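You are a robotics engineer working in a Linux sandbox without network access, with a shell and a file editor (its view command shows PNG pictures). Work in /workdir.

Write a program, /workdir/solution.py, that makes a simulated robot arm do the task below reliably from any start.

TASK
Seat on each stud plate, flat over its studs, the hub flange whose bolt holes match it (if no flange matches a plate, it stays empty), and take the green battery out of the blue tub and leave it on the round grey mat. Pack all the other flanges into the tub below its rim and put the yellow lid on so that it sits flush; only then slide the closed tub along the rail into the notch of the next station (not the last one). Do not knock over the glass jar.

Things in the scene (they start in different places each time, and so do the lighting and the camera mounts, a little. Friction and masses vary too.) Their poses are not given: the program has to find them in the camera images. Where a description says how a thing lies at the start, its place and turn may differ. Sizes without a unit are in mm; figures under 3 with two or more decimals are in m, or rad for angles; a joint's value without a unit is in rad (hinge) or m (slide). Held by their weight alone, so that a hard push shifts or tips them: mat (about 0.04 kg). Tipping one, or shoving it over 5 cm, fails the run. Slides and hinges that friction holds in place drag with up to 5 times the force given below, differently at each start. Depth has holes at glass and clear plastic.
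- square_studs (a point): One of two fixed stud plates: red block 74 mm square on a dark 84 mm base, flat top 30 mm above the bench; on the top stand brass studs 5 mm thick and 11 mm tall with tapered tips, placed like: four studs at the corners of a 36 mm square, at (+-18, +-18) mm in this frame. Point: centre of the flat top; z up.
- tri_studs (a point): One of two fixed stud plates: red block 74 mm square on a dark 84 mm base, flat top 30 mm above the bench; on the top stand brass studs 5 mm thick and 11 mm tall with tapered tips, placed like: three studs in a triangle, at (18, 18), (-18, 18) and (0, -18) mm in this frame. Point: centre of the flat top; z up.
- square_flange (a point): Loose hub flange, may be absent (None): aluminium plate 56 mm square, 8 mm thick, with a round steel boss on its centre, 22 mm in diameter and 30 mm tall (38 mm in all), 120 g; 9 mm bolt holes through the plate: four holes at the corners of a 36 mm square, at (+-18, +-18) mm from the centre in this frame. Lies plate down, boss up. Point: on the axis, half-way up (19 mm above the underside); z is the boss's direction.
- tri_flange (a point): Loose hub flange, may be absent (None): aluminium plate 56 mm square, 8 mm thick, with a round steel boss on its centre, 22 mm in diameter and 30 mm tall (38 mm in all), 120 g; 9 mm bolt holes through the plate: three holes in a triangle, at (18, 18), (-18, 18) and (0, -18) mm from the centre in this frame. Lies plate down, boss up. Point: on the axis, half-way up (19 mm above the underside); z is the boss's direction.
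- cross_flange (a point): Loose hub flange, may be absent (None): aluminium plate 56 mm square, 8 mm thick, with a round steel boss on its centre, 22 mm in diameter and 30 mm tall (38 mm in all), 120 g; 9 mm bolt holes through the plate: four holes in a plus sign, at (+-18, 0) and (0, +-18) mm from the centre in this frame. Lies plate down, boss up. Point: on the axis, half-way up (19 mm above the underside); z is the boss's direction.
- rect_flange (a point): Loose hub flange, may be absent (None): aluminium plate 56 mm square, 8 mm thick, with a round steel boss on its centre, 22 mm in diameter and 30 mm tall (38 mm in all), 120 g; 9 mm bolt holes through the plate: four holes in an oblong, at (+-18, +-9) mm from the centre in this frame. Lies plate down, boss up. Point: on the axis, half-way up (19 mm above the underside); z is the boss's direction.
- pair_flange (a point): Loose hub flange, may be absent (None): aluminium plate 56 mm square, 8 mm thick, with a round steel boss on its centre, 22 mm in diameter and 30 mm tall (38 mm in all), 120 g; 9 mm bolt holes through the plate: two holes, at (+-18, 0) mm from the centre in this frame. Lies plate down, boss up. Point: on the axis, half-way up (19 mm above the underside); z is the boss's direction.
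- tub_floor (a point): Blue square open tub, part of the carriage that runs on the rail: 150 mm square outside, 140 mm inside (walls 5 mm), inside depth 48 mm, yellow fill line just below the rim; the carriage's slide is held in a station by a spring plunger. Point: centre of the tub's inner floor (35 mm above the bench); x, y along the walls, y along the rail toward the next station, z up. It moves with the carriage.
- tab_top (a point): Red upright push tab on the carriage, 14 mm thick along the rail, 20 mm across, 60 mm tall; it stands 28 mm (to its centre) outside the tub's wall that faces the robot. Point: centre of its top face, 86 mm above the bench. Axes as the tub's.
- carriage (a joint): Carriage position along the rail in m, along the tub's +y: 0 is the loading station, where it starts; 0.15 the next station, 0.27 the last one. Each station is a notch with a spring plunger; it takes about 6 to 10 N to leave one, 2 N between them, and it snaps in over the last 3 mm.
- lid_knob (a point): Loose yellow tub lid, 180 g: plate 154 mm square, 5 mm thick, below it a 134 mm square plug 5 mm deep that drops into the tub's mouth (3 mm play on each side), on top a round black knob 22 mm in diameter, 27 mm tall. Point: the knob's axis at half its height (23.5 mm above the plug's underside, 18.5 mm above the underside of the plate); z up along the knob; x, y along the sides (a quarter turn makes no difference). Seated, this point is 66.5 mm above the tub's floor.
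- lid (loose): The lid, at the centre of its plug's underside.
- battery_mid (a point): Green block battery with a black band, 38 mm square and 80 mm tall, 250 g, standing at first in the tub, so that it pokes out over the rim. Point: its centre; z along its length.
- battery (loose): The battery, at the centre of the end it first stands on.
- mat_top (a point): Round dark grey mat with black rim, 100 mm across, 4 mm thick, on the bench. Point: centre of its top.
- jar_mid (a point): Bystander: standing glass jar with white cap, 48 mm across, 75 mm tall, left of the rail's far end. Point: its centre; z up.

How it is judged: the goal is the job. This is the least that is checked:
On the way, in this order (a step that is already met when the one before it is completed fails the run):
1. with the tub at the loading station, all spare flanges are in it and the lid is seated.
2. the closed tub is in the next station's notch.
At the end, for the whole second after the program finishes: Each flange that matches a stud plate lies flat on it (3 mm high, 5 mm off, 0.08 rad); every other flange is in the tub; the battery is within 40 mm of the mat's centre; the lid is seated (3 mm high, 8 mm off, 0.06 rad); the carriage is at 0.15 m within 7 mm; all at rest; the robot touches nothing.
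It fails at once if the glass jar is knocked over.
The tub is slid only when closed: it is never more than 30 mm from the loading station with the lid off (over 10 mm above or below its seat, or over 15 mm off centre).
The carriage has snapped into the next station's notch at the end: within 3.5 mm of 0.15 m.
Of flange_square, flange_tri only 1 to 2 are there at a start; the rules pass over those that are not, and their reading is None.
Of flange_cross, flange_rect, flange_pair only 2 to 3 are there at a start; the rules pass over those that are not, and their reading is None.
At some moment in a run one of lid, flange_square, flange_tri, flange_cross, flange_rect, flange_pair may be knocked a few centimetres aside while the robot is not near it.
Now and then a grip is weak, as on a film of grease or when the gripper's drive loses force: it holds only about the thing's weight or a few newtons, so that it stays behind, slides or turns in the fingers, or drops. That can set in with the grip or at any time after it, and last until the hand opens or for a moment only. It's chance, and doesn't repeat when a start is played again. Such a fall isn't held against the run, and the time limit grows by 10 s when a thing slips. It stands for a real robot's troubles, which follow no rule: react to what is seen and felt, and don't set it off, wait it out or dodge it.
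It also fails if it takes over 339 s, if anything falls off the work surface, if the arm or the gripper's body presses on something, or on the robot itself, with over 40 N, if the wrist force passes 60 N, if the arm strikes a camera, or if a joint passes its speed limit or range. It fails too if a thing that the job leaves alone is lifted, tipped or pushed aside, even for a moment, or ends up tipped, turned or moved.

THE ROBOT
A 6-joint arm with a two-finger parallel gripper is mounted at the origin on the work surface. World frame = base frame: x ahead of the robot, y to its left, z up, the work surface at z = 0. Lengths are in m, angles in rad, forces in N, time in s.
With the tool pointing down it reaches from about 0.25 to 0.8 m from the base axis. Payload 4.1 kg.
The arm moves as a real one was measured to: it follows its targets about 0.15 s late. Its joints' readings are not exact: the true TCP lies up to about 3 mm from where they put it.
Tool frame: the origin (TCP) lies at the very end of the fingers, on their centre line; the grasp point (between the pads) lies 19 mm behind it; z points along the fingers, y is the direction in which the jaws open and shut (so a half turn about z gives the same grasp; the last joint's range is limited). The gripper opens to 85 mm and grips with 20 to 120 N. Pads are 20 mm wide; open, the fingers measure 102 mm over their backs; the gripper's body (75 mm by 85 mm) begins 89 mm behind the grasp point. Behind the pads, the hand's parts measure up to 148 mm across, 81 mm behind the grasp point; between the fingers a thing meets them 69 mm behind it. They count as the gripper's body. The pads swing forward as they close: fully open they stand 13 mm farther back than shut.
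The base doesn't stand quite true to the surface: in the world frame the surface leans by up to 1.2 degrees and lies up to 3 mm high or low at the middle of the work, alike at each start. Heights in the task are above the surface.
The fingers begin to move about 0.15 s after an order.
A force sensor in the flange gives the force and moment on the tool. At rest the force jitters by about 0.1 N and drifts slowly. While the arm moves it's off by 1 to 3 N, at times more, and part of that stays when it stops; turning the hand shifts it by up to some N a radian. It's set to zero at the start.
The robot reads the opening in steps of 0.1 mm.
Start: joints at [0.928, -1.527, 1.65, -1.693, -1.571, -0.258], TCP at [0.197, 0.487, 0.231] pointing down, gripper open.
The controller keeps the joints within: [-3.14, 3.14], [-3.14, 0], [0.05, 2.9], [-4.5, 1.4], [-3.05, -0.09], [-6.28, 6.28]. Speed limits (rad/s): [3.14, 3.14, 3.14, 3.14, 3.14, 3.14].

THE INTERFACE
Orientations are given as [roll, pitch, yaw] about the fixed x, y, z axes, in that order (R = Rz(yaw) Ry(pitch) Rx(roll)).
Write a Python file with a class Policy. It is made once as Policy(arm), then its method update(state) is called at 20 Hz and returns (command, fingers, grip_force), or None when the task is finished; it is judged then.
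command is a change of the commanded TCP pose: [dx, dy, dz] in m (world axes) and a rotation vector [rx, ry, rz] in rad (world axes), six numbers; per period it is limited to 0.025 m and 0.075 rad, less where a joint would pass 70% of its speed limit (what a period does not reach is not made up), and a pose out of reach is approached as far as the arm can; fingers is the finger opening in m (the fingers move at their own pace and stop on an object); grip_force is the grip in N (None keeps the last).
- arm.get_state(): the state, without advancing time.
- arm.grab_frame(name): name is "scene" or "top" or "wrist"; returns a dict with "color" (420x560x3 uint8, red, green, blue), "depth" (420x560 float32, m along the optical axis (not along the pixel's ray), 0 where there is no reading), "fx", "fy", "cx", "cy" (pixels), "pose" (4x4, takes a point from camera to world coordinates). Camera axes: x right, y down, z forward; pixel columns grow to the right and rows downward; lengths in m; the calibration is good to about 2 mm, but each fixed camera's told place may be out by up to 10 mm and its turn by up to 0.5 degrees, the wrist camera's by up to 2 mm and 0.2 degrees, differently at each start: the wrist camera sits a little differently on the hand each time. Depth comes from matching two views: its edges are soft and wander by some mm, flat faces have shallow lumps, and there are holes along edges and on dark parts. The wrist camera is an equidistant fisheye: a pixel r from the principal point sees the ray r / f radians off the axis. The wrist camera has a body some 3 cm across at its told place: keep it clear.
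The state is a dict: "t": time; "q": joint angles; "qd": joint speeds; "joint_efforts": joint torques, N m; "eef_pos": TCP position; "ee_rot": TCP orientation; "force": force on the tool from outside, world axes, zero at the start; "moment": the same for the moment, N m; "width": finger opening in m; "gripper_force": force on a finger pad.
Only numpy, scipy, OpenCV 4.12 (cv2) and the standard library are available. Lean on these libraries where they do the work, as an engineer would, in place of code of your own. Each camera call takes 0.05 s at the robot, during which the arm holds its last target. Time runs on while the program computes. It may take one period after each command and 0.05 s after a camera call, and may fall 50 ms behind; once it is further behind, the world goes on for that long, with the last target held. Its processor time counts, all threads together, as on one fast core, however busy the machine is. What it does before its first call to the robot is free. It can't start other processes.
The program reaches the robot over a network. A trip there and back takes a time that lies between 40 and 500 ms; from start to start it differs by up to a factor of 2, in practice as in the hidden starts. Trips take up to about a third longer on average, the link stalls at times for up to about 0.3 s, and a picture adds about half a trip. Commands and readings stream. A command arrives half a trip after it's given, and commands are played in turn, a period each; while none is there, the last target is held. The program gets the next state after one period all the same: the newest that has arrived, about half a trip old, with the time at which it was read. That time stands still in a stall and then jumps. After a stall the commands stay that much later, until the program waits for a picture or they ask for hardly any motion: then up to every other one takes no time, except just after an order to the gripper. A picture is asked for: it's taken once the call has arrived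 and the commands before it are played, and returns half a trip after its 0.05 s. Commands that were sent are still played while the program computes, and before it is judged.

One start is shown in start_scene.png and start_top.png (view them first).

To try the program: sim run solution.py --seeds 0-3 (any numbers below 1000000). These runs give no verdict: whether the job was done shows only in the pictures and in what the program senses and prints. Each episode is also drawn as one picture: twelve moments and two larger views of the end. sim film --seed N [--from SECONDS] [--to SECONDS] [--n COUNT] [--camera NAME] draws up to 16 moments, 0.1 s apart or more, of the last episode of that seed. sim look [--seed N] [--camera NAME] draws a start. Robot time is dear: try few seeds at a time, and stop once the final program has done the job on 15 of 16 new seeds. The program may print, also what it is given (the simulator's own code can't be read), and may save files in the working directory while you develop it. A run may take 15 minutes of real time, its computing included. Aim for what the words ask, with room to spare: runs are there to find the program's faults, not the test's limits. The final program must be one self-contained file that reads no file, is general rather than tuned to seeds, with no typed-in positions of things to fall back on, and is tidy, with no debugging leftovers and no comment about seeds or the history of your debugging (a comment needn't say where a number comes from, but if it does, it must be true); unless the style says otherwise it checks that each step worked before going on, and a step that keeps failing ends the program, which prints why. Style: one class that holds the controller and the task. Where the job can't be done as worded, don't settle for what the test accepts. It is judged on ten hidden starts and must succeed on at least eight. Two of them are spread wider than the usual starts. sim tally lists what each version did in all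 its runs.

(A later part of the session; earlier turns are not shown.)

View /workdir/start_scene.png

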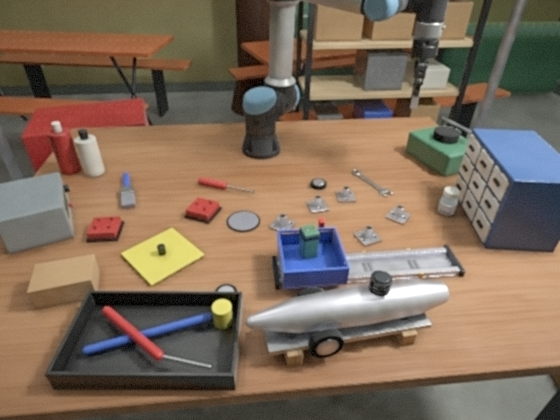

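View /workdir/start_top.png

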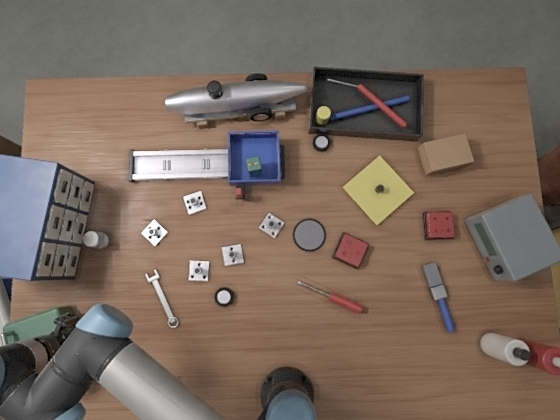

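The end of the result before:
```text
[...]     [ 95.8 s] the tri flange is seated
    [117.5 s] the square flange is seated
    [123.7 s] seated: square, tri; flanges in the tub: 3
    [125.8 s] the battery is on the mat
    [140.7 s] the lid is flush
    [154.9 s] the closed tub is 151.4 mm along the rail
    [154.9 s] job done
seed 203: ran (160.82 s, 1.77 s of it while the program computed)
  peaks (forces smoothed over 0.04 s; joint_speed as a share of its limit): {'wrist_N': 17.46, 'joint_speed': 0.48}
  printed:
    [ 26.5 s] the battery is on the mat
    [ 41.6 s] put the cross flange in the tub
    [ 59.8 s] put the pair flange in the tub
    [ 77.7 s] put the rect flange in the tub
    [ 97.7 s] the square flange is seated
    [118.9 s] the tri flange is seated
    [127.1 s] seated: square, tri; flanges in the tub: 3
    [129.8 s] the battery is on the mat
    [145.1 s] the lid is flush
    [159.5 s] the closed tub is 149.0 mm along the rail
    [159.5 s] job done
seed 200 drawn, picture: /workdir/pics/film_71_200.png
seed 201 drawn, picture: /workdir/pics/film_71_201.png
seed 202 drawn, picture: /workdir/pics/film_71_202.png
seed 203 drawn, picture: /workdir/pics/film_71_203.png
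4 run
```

```bash
cd /workdir; sed -i "s/PLAN={.*/PLAN={('battery',1):1.9,('flange',1):3.0,('lid',1):2.2}/" droptail.py; rm d/r*; cat solution.py devtail.py droptail.py > drop.py; sim run drop.py --seeds 6,7,103
```

```text
seed 6: ran (212.88 s, 2.42 s of it while the program computed)
  peaks (forces smoothed over 0.04 s; joint_speed as a share of its limit): {'wrist_N': 16.17, 'joint_speed': 0.54}
  printed:
    key 99552
    [ 20.1 s]   INJECTED DROP near [525.35 -18.15 168.53]
    [ 21.0 s]   held battery [-5.83  5.07 23.89] yaw 0.091 tilt 0.629 w 0.0
    [ 21.0 s] moving the battery: the battery slipped out of the fingers
    [ 41.9 s] the battery is on the mat
    [ 50.3 s]   INJECTED DROP near [587.67  42.53 172.35]
    [ 50.8 s] stowing a flange: the flange slipped out of the fingers
    [ 53.1 s]   no flange at [695.43  27.26  85.  ]
    [ 53.1 s] righting a flange that lies on its side
    [ 53.1 s]   pick flange [691.63  27.17  83.71] yaw -1.594 tilt 0.539
    [ 66.1 s]   feel 9.6 of 10.0 F [ 1.76 -2.56 -0.21]
    [ 83.6 s] put the rect flange in the tub
    [110.5 s]   seat [ 0.63 -0.03  8.19] yaw -0.003 tilt 0.000
    [110.5 s] the tri flange is seated
    [127.1 s] put the pair flange in the tub
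    [148.0 s]   seat [-0.39  0.71  7.86] yaw 0.003 tilt 0.000
    [148.0 s] the square flange is seated
    [165.3 s] put the cross flange in the tub
    [171.2 s] seated: square, tri; flanges in the tub: 3
    [174.1 s] the battery is on the mat
    [181.6 s]   INJECTED DROP near [644.04 -43.33 129.84]
    [182.5 s]   held lid [-12.26  -2.82 -13.32] yaw 1.430 tilt 0.066 w 0.0
    [182.5 s] closing the tub: the lid slipped out of the fingers
    [185.2 s]   pick lid [655.06  11.96  89.44] yaw 1.572 tilt 0.038
    [196.8 s] the lid is flush
    [202.3 s]   force peak 19
    [205.8 s]   force peak 22
    [211.5 s]   lid [  1.14 150.06   5.23] yaw 3.141 tilt 0.000 travel 150.3
    [211.5 s] the closed tub is 150.3 mm along the rail
    [211.5 s] job done
seed 7: ran (198.87 s, 2.18 s of it while the program computed)
  peaks (forces smoothed over 0.04 s; joint_speed as a share of its limit): {'wrist_N': 19.04, 'joint_speed': 0.54}
  printed:
    key 15690
    [ 18.8 s]   INJECTED DROP near [543.47  35.59 168.59]
    [ 19.8 s]   held battery [-3.67  2.1  24.15] yaw 1.569 tilt 0.797 w 0.0
    [ 19.8 s] moving the battery: the battery slipped out of the fingers
    [ 35.6 s]   feel 11.7 of 12.0 F [-0.14 -2.54 -2.45]
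    [ 38.8 s] the battery is on the mat
    [ 40.4 s]   no flange at [413.95  59.48  36.34]
    [ 48.6 s]   INJECTED DROP near [580.59 171.29 171.37]
    [ 49.1 s] stowing a flange: no corner of the tub is free
    [ 49.1 s] putting it back: the flange slipped out of the fingers
    [ 51.7 s]   no flange at [690.78 159.43  83.98]
    [ 51.7 s] righting a flange that lies on its side
    [ 51.7 s]   pick flange [685.5  159.62  84.31] yaw -1.617 tilt 0.532
    [ 65.1 s]   feel 9.8 of 10.0 F [-0.36 -3.82 -2.64]
    [ 85.0 s]   feel 9.6 of 10.0 F [-0.8  -2.93  3.44]
    [ 85.3 s]   held flange [ 0.38  0.08 -1.66] yaw -0.003 tilt 0.000 w 20.2
    [ 86.4 s] put the cross flange in the tub
    [109.8 s] put the pair flange in the tub
    [131.1 s]   seat [0.7  0.65 7.77] yaw -1.570 tilt 0.000
    [131.1 s] the square flange is seated
    [149.5 s] put the rect flange in the tub
    [156.1 s] seated: square; flanges in the tub: 3
    [158.7 s] the battery is on the mat
    [166.0 s]   INJECTED DROP near [615.08 -15.94 129.9 ]
    [166.6 s] closing the tub: the lid slipped out of the fingers
    [182.4 s] the lid is flush
    [188.1 s]   force peak 22
    [191.5 s]   force peak 24
    [193.2 s]   force peak 20
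    [197.5 s]   lid [  1.63 150.49   5.28] yaw -3.141 tilt 0.000 travel 150.4
    [197.5 s] the closed tub is 150.4 mm along the rail
    [197.5 s] job done
seed 103: ran (181.81 s, 1.84 s of it while the program computed)
  peaks (forces smoothed over 0.04 s; joint_speed as a share of its limit): {'wrist_N': 18.96, 'joint_speed': 0.52}
  printed:
    key 45133
    [ 15.6 s]   force peak 22
    [ 18.1 s]   INJECTED DROP near [537.34 -46.55 168.04]
    [ 19.1 s]   held battery [-0.66  2.01 18.14] yaw 1.571 tilt 0.848 w 0.0
    [ 19.1 s] moving the battery: the battery slipped out of the fingers
    [ 24.6 s]   force peak 27
    [ 35.9 s] the battery is on the mat
    [ 44.6 s]   INJECTED DROP near [520.7  106.45 172.02]
    [ 45.3 s] stowing a flange: the flange slipped out of the fingers
    [ 47.7 s]   no flange at [603.6  140.12  84.37]
    [ 47.7 s] righting a flange that lies on its side
    [ 47.7 s]   pick flange [608.02 141.42  84.71] yaw 1.785 tilt 0.538
    [ 61.0 s]   feel 9.7 of 10.0 F [-1.78 -0.87 -0.13]
    [ 79.2 s] put the rect flange in the tub
    [103.7 s]   feel 9.6 of 10.0 F [-1.45 -1.08  1.47]
    [104.0 s]   held flange [ 0.03 -1.37 -1.02] yaw -0.002 tilt 0.000 w 20.8
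    [105.1 s] put the cross flange in the tub
    [116.1 s]   held flange [ 0.14 -1.12 -9.1 ] yaw 0.003 tilt 0.000 w 19.7
    [125.3 s]   seat [0.65 0.15 7.82] yaw -1.575 tilt 0.000
    [125.3 s] the square flange is seated
    [132.3 s] seated: square; flanges in the tub: 2
    [134.9 s] the battery is on the mat
    [142.2 s]   INJECTED DROP near [ 589.23 -128.46  129.82]
    [142.8 s] closing the tub: the lid slipped out of the fingers
    [152.0 s]   pick lid [626.81 -59.03  16.29] yaw 0.021 tilt 0.116
    [165.6 s] the lid is flush
    [171.4 s]   force peak 21
    [175.0 s]   force peak 21
    [180.4 s]   lid [  1.16 149.57   5.47] yaw -0.001 tilt 0.000 travel 149.9
    [180.4 s] the closed tub is 149.9 mm along the rail
    [180.4 s] job done
seed 6 drawn, picture: /workdir/pics/film_74_6.png
seed 7 drawn, picture: /workdir/pics/film_74_7.png
seed 103 drawn, picture: /workdir/pics/film_74_103.png
3 run
```

```bash
cd /workdir; md5sum solution.py; for r in 204-207 208-211 212-215; do sim run solution.py --seeds $r > out_$r.txt; grep -v -e "put the" -e "is seated" -e printed -e "on the mat" -e drawn out_$r.txt; [ $(grep -c "job done" out_$r.txt) = 4 ] || break; done
```

```text
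3bddd237439acb4a889461bb4d474830  solution.py
seed 204: ran (157.56 s, 1.92 s of it while the program computed)
  peaks (forces smoothed over 0.04 s; joint_speed as a share of its limit): {'wrist_N': 14.06, 'joint_speed': 0.55}
    [123.3 s] seated: square, tri; flanges in the tub: 3
    [141.5 s] the lid is flush
    [156.2 s] the closed tub is 150.1 mm along the rail
    [156.2 s] job done
seed 205: ran (137.9 s, 1.6 s of it while the program computed)
  peaks (forces smoothed over 0.04 s; joint_speed as a share of its limit): {'wrist_N': 18.94, 'joint_speed': 0.49}
    [104.3 s] seated: square, tri; flanges in the tub: 2
    [122.4 s] the lid is flush
    [136.5 s] the closed tub is 151.1 mm along the rail
    [136.5 s] job done
seed 206: ran (172.01 s, 1.82 s of it while the program computed)
  peaks (forces smoothed over 0.04 s; joint_speed as a share of its limit): {'wrist_N': 15.6, 'joint_speed': 0.62}
    [ 50.6 s] stowing a flange: the flange slipped out of the fingers
    [137.4 s] seated: square, tri; flanges in the tub: 3
    [155.8 s] the lid is flush
    [170.6 s] the closed tub is 150.1 mm along the rail
    [170.6 s] job done
seed 207: ran (181.86 s, 1.72 s of it while the program computed)
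  peaks (forces smoothed over 0.04 s; joint_speed as a share of its limit): {'wrist_N': 17.15, 'joint_speed': 0.55}
    [ 17.6 s] moving the battery: the battery slipped out of the fingers
    [147.0 s] seated: square, tri; flanges in the tub: 3
    [165.5 s] the lid is flush
    [180.5 s] the closed tub is 150.8 mm along the rail
    [180.5 s] job done
4 run
seed 208: ran (153.42 s, 1.68 s of it while the program computed)
  peaks (forces smoothed over 0.04 s; joint_speed as a share of its limit): {'wrist_N': 17.19, 'joint_speed': 0.56}
    [ 51.5 s] stowing a flange: the flange slipped out of the fingers
    [118.6 s] seated: square, tri; flanges in the tub: 2
    [137.2 s] the lid is flush
    [152.1 s] the closed tub is 150.0 mm along the rail
    [152.1 s] job done
seed 209: ran (155.55 s, 1.64 s of it while the program computed)
  peaks (forces smoothed over 0.04 s; joint_speed as a share of its limit): {'wrist_N': 17.15, 'joint_speed': 0.56}
    [119.2 s] seated: square, tri; flanges in the tub: 2
    [138.9 s] the lid is flush
    [154.2 s] the closed tub is 150.3 mm along the rail
    [154.2 s] job done
seed 210: ran (127.91 s, 1.44 s of it while the program computed)
  peaks (forces smoothed over 0.04 s; joint_speed as a share of its limit): {'wrist_N': 17.82, 'joint_speed': 0.47}
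    [ 91.8 s] seated: square; flanges in the tub: 2
    [111.6 s] the lid is flush
    [126.5 s] the closed tub is 150.2 mm along the rail
    [126.5 s] job done
seed 211: ran (155.61 s, 1.58 s of it while the program computed)
  peaks (forces smoothed over 0.04 s; joint_speed as a share of its limit): {'wrist_N': 16.78, 'joint_speed': 0.51}
    [120.3 s] seated: square, tri; flanges in the tub: 2
    [139.2 s] the lid is flush
    [154.2 s] the closed tub is 150.1 mm along the rail
    [154.2 s] job done
4 run
seed 212: ran (120.74 s, 1.67 s of it while the program computed)
  peaks (forces smoothed over 0.04 s; joint_speed as a share of its limit): {'wrist_N': 18.14, 'joint_speed': 0.62}
    [ 86.5 s] seated: square; flanges in the tub: 2
    [104.6 s] the lid is flush
    [119.4 s] the closed tub is 151.4 mm along the rail
    [119.4 s] job done
seed 213: ran (143.1 s, 1.62 s of it while the program computed)
  peaks (forces smoothed over 0.04 s; joint_speed as a share of its limit): {'wrist_N': 15.23, 'joint_speed': 0.55}
    [107.9 s] seated: tri; flanges in the tub: 3
    [126.8 s] the lid is flush
    [141.7 s] the closed tub is 150.2 mm along the rail
    [141.7 s] job done
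seed 214: ran (157.31 s, 1.56 s of it while the program computed)
  peaks (forces smoothed over 0.04 s; joint_speed as a share of its limit): {'wrist_N': 15.23, 'joint_speed': 0.48}
    [ 17.4 s] moving the battery: the battery slipped out of the fingers
    [120.4 s] seated: square; flanges in the tub: 3
    [140.4 s] the lid is flush
    [155.9 s] the closed tub is 150.4 mm along the rail
    [155.9 s] job done
seed 215: ran (116.06 s, 1.59 s of it while the program computed)
  peaks (forces smoothed over 0.04 s; joint_speed as a share of its limit): {'wrist_N': 16.96, 'joint_speed': 0.52}
    [ 82.5 s] seated: square; flanges in the tub: 2
    [100.3 s] the lid is flush
    [114.7 s] the closed tub is 150.1 mm along the rail
    [114.7 s] job done
4 run
```

```bash
cd /workdir; for s in $(seq 200 215); do sim film --seed $s --n 2 --camera top | sed 's/picture: //'; done > films.txt; python3 - <<'E'
import cv2,glob,numpy as np
o=[]
for s in range(200,216):
    a=cv2.imread(glob.glob(f'pics/film_*_{s}.png')[0])[675+70:675+370,600+70:600+530].copy();cv2.putText(a,str(s),(5,22),0,.7,(255,255,255),2);o.append(a)
cv2.imwrite('m.png',np.vstack([np.hstack(o[i:i+4]) for i in range(0,16,4)]))
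im=[cv2.imread(f.strip()) for f in open('films.txt')];print(im[0].shape)
cv2.imwrite('m2.png',im[0])
E
sim tally solution.py
```

View /workdir/m.png

View /workdir/m2.png

```text
(450, 1200, 3)
version 1, probe0.py: 1 runs, on seeds 0; peak wrist force 1 N, highest fall 0 mm, largest shift of a thing to be left alone 0 mm
version 2, probe1.py: 16 runs, on seeds 0-15; peak wrist force 0 N, highest fall 0 mm, largest shift of a thing to be left alone 0 mm
version 3, probe2.py: 2 runs, on seeds 3,5; peak wrist force 26 N, highest fall 0 mm, largest shift of a thing to be left alone 0 mm
version 4, dev.py: 1 runs, on seeds 3; peak wrist force 1 N, highest fall 0 mm, largest shift of a thing to be left alone 0 mm
version 5, dev.py: 1 runs, on seeds 3; peak wrist force 41 N, highest fall 0 mm, largest shift of a thing to be left alone 0 mm
version 6, dev.py: 4 runs, on seeds 0-2,5; peak wrist force 18 N, highest fall 0 mm, largest shift of a thing to be left alone 0 mm
version 7, drop.py: 4 runs, on seeds 1,4,6-7; peak wrist force 19 N, highest fall 95 mm, largest shift of a thing to be left alone 0 mm
version 8, drop.py: 4 runs, on seeds 1,4,6-7; peak wrist force 18 N, highest fall 111 mm, largest shift of a thing to be left alone 0 mm
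version 9, probe1.py: 30 runs, on seeds 100-129; peak wrist force 0 N, highest fall 0 mm, largest shift of a thing to be left alone 0 mm
version 10, dev.py: 4 runs, on seeds 115,121,124,126; peak wrist force 20 N, highest fall 38 mm, largest shift of a thing to be left alone 0 mm
version 11, solution.py as it stands: 16 runs, on seeds 200-215; peak wrist force 19 N, highest fall 0 mm, largest shift of a thing to be left alone 6 mm
version 12, drop.py: 3 runs, on seeds 6-7,103; peak wrist force 19 N, highest fall 95 mm, largest shift of a thing to be left alone 142 mm
```

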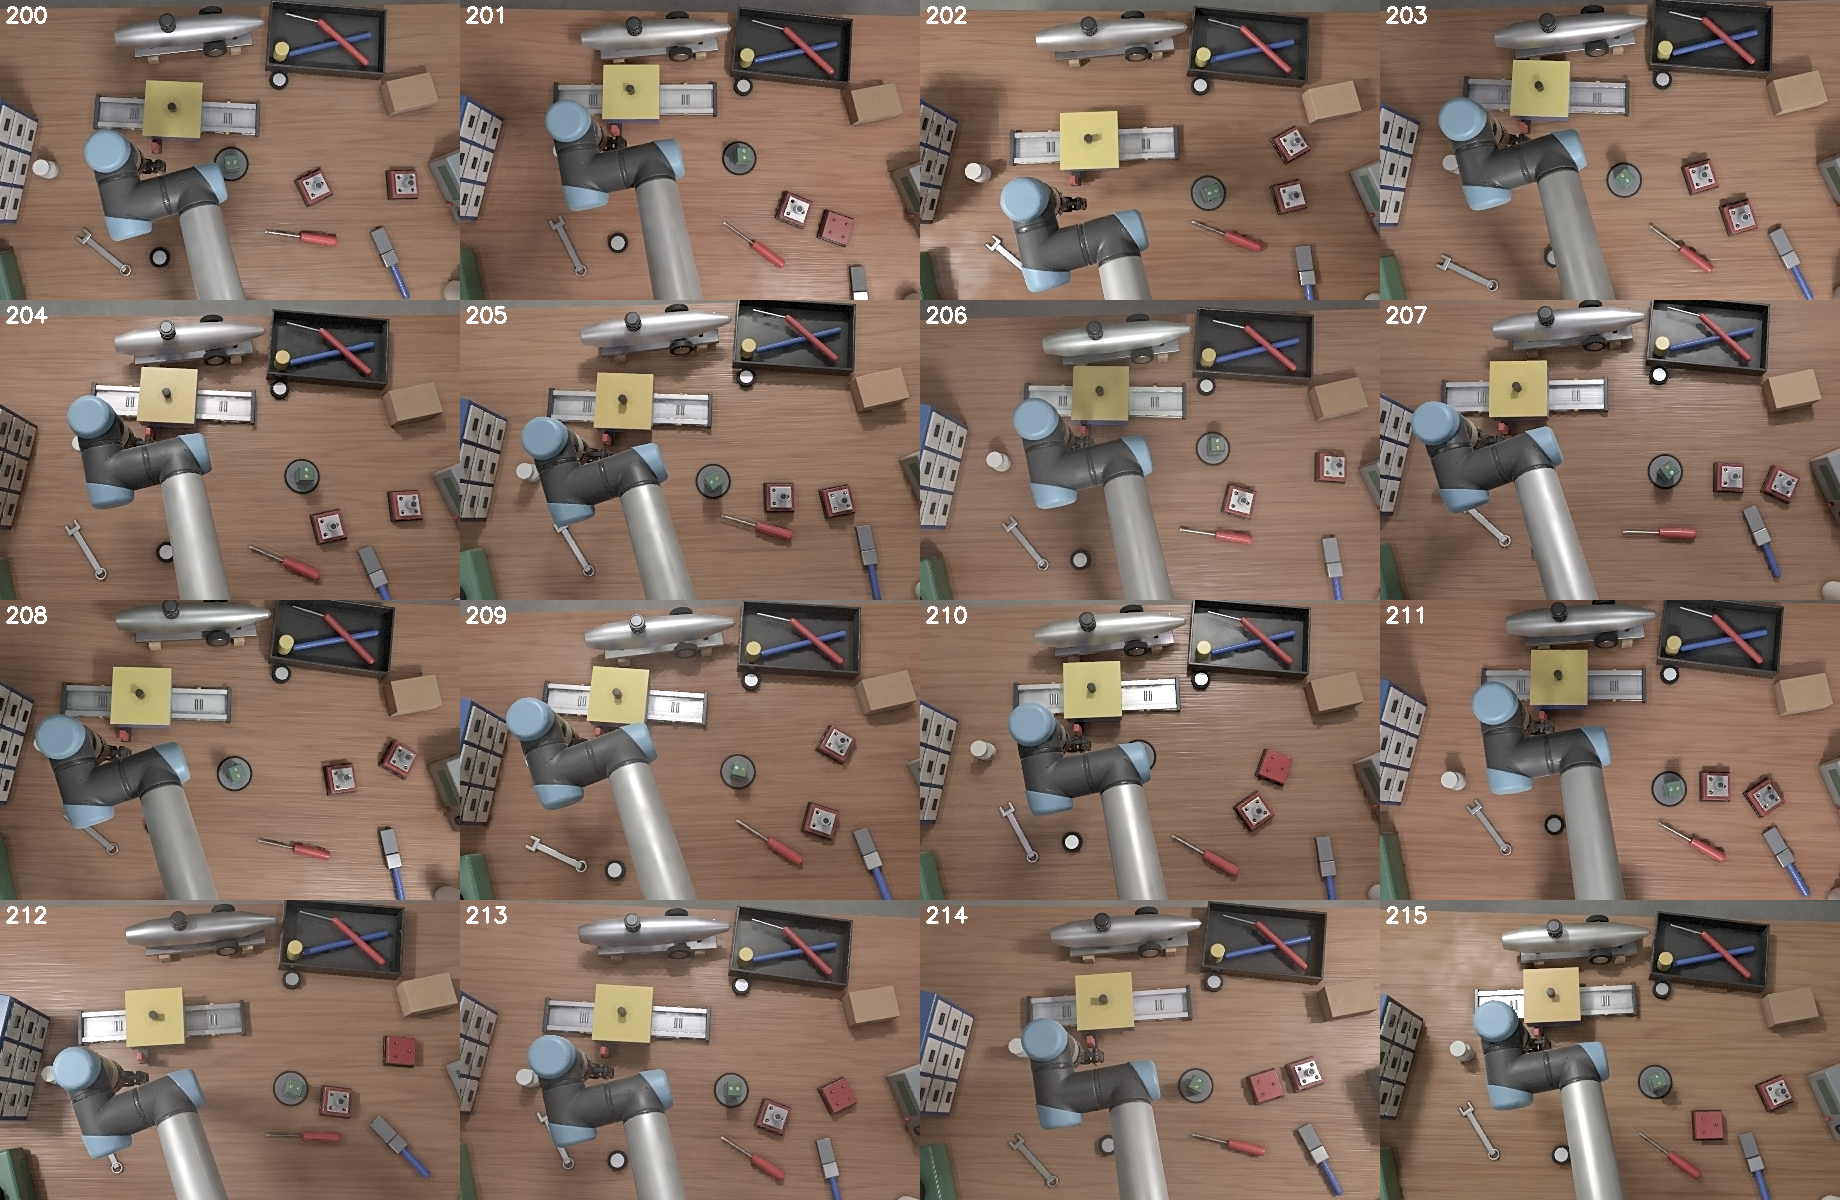

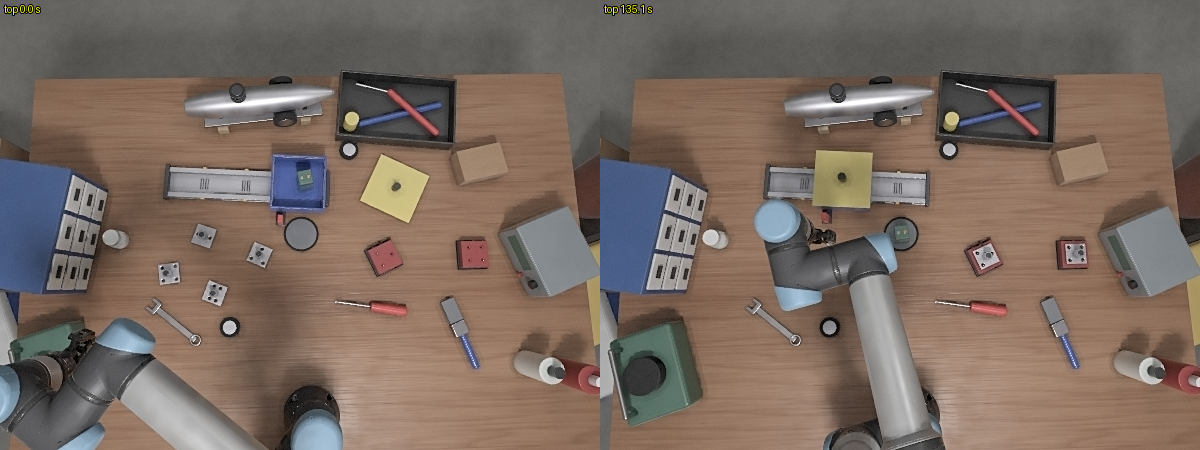

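```bash
cd /workdir; python3 - <<'E'
import cv2,subprocess,re,numpy as np
T={200:101.4,201:103.2,202:123.7,203:127.1}
for r in('204-207','208-211','212-215'):
    t=open(f'out_{r}.txt').read()
    T.update(zip(map(int,re.findall(r'seed (\d+): ran',t)),map(float,re.findall(r'\[ *([\d.]+) s\] seated:',t))))
T.update({6:171.2,7:156.1,103:132.3})
o=[]
for s,t in T.items():
    f=subprocess.run(f'sim film --seed {s} --from 0 --to {t-.2} --n 2 --camera top',shell=True,capture_output=True,text=True).stdout.split()[-1]
    im=cv2.imread(f);a,b=[cv2.cvtColor(x,cv2.COLOR_BGR2GRAY) for x in(im[:,:600],im[:,600:])]
    b=np.clip(b*(np.median(a[100:330])/np.median(b[100:330])),0,255).astype(np.uint8)
    d=np.dstack([b,b,a])[90:370,70:510].copy();cv2.putText(d,str(s),(5,22),0,.7,(255,255,255),2);o.append(d)
o.append(o[0]*0)
cv2.imwrite('m.png',np.vstack([np.hstack(o[i:i+4]) for i in range(0,20,4)]))
E
```

View /workdir/m.png

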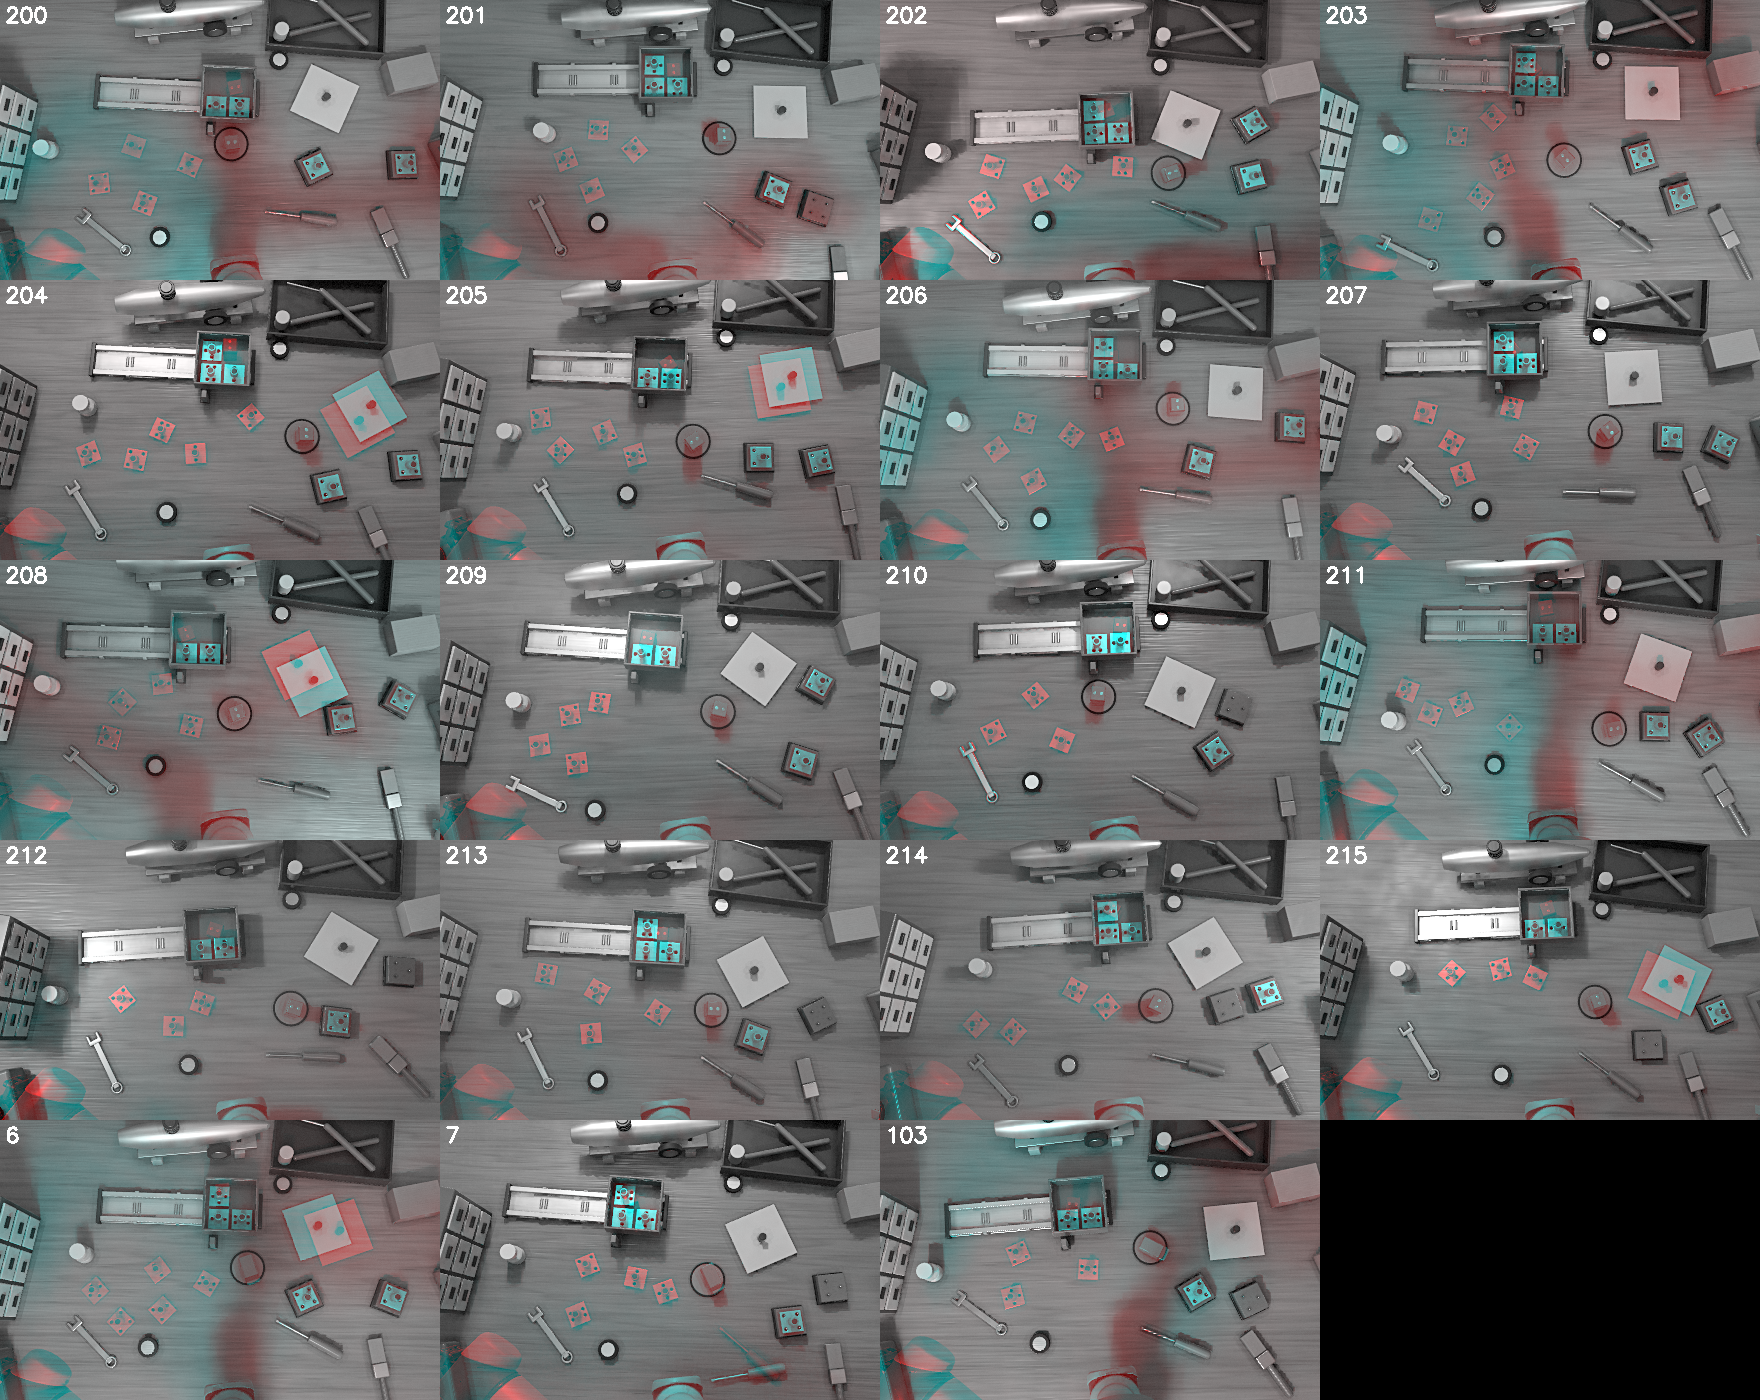

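```bash
cd /workdir; cat > fl.py <<'E'
import cv2,subprocess,numpy as np
def strip(s,ts,box,cam='top',z=2):
    o=[]
    for a,b in zip(ts[::2],ts[1::2]):
        f=subprocess.run(f'sim film --seed {s} --from {a} --to {b} --n 2 --camera {cam}',shell=True,capture_output=True,text=True).stdout.split()[-1];im=cv2.imread(f)
        for t,x in((a,im[:,:600]),(b,im[:,600:])):
            c=cv2.resize(x[box[1]:box[3],box[0]:box[2]],(300,300),interpolation=cv2.INTER_CUBIC);cv2.putText(c,f'{s} {t}s',(5,20),0,.6,(255,255,255),2);o.append(c)
    return np.hstack(o)
if __name__=='__main__':
    cv2.imwrite('m.png',np.vstack([strip(202,[0,25,55,72,93,115],(110,240,250,380)),strip(210,[0,20,40,60,75,91],(110,220,250,360)),strip(7,[18,19,19.5,20,26,38],(250,150,450,350),'scene'),strip(7,[18,19,19.5,20,26,38],(270,220,470,420))]))
E
python3 fl.py; grep -A8 "seed 210: ran" out_208-211.txt
```

View /workdir/m.png

```text
seed 210: ran (127.91 s, 1.44 s of it while the program computed)
  peaks (forces smoothed over 0.04 s; joint_speed as a share of its limit): {'wrist_N': 17.82, 'joint_speed': 0.47}
  printed:
    [ 27.0 s] the battery is on the mat
    [ 42.8 s] put the pair flange in the tub
    [ 61.0 s] put the rect flange in the tub
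    [ 84.7 s] the square flange is seated
    [ 91.8 s] seated: square; flanges in the tub: 2
    [ 94.9 s] the battery is on the mat
```

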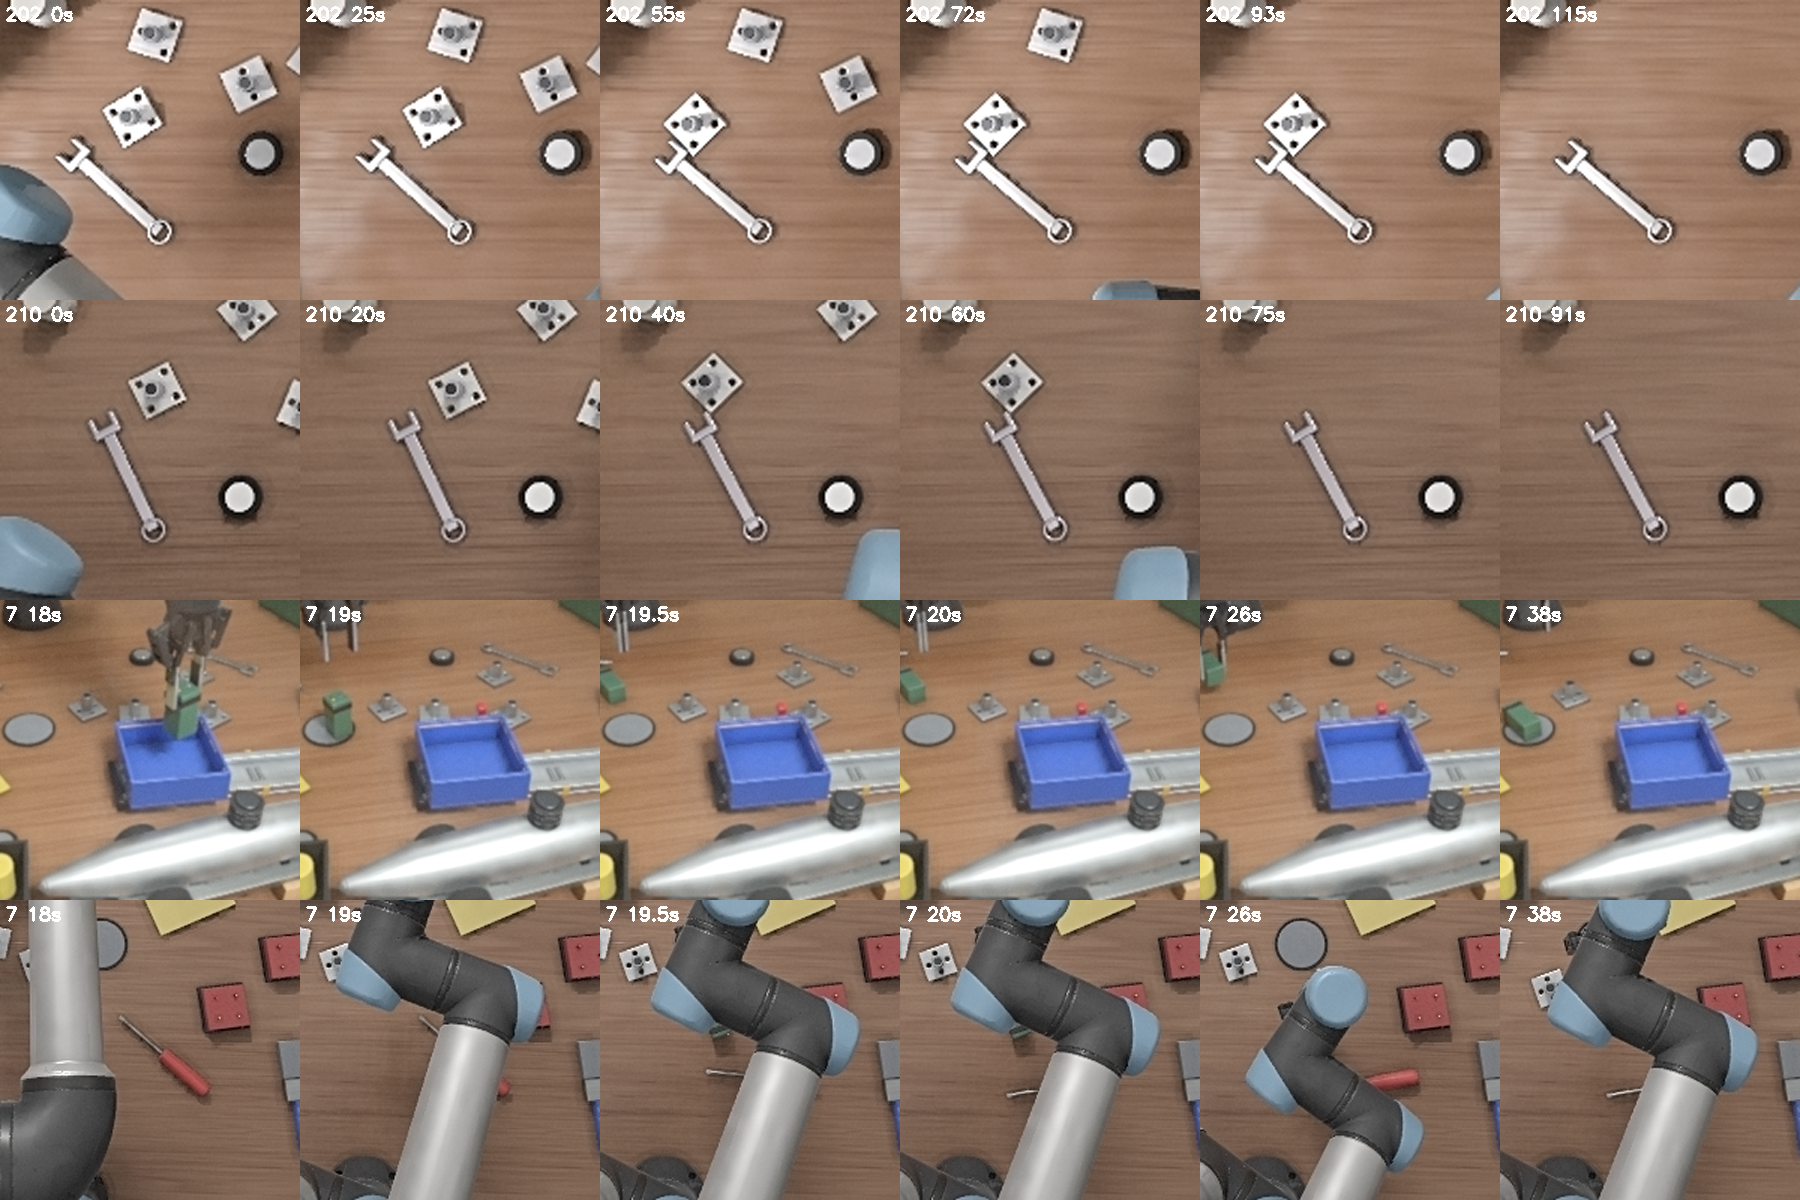

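```bash
cd /workdir; rm -rf d __pycache__ a?.py c.py chk.py surv.py ver.py fl.py off.py ed.py probe?.py dev*.py drop*.py m.png m2.png keys.txt films.txt out_*.txt; md5sum solution.py; grep -n -i -E "seed|open\(|pickle|debug|^import|^from|^class" solution.py; wc -l solution.py; ls
```

```text
3bddd237439acb4a889461bb4d474830  solution.py
12:from types import SimpleNamespace as Record
14:import cv2
15:import numpy as np
16:from scipy import ndimage, optimize
17:from scipy.spatial.transform import Rotation
60:class Policy:
1055 solution.py
pics
solution.py
start_scene.png
start_top.png
```

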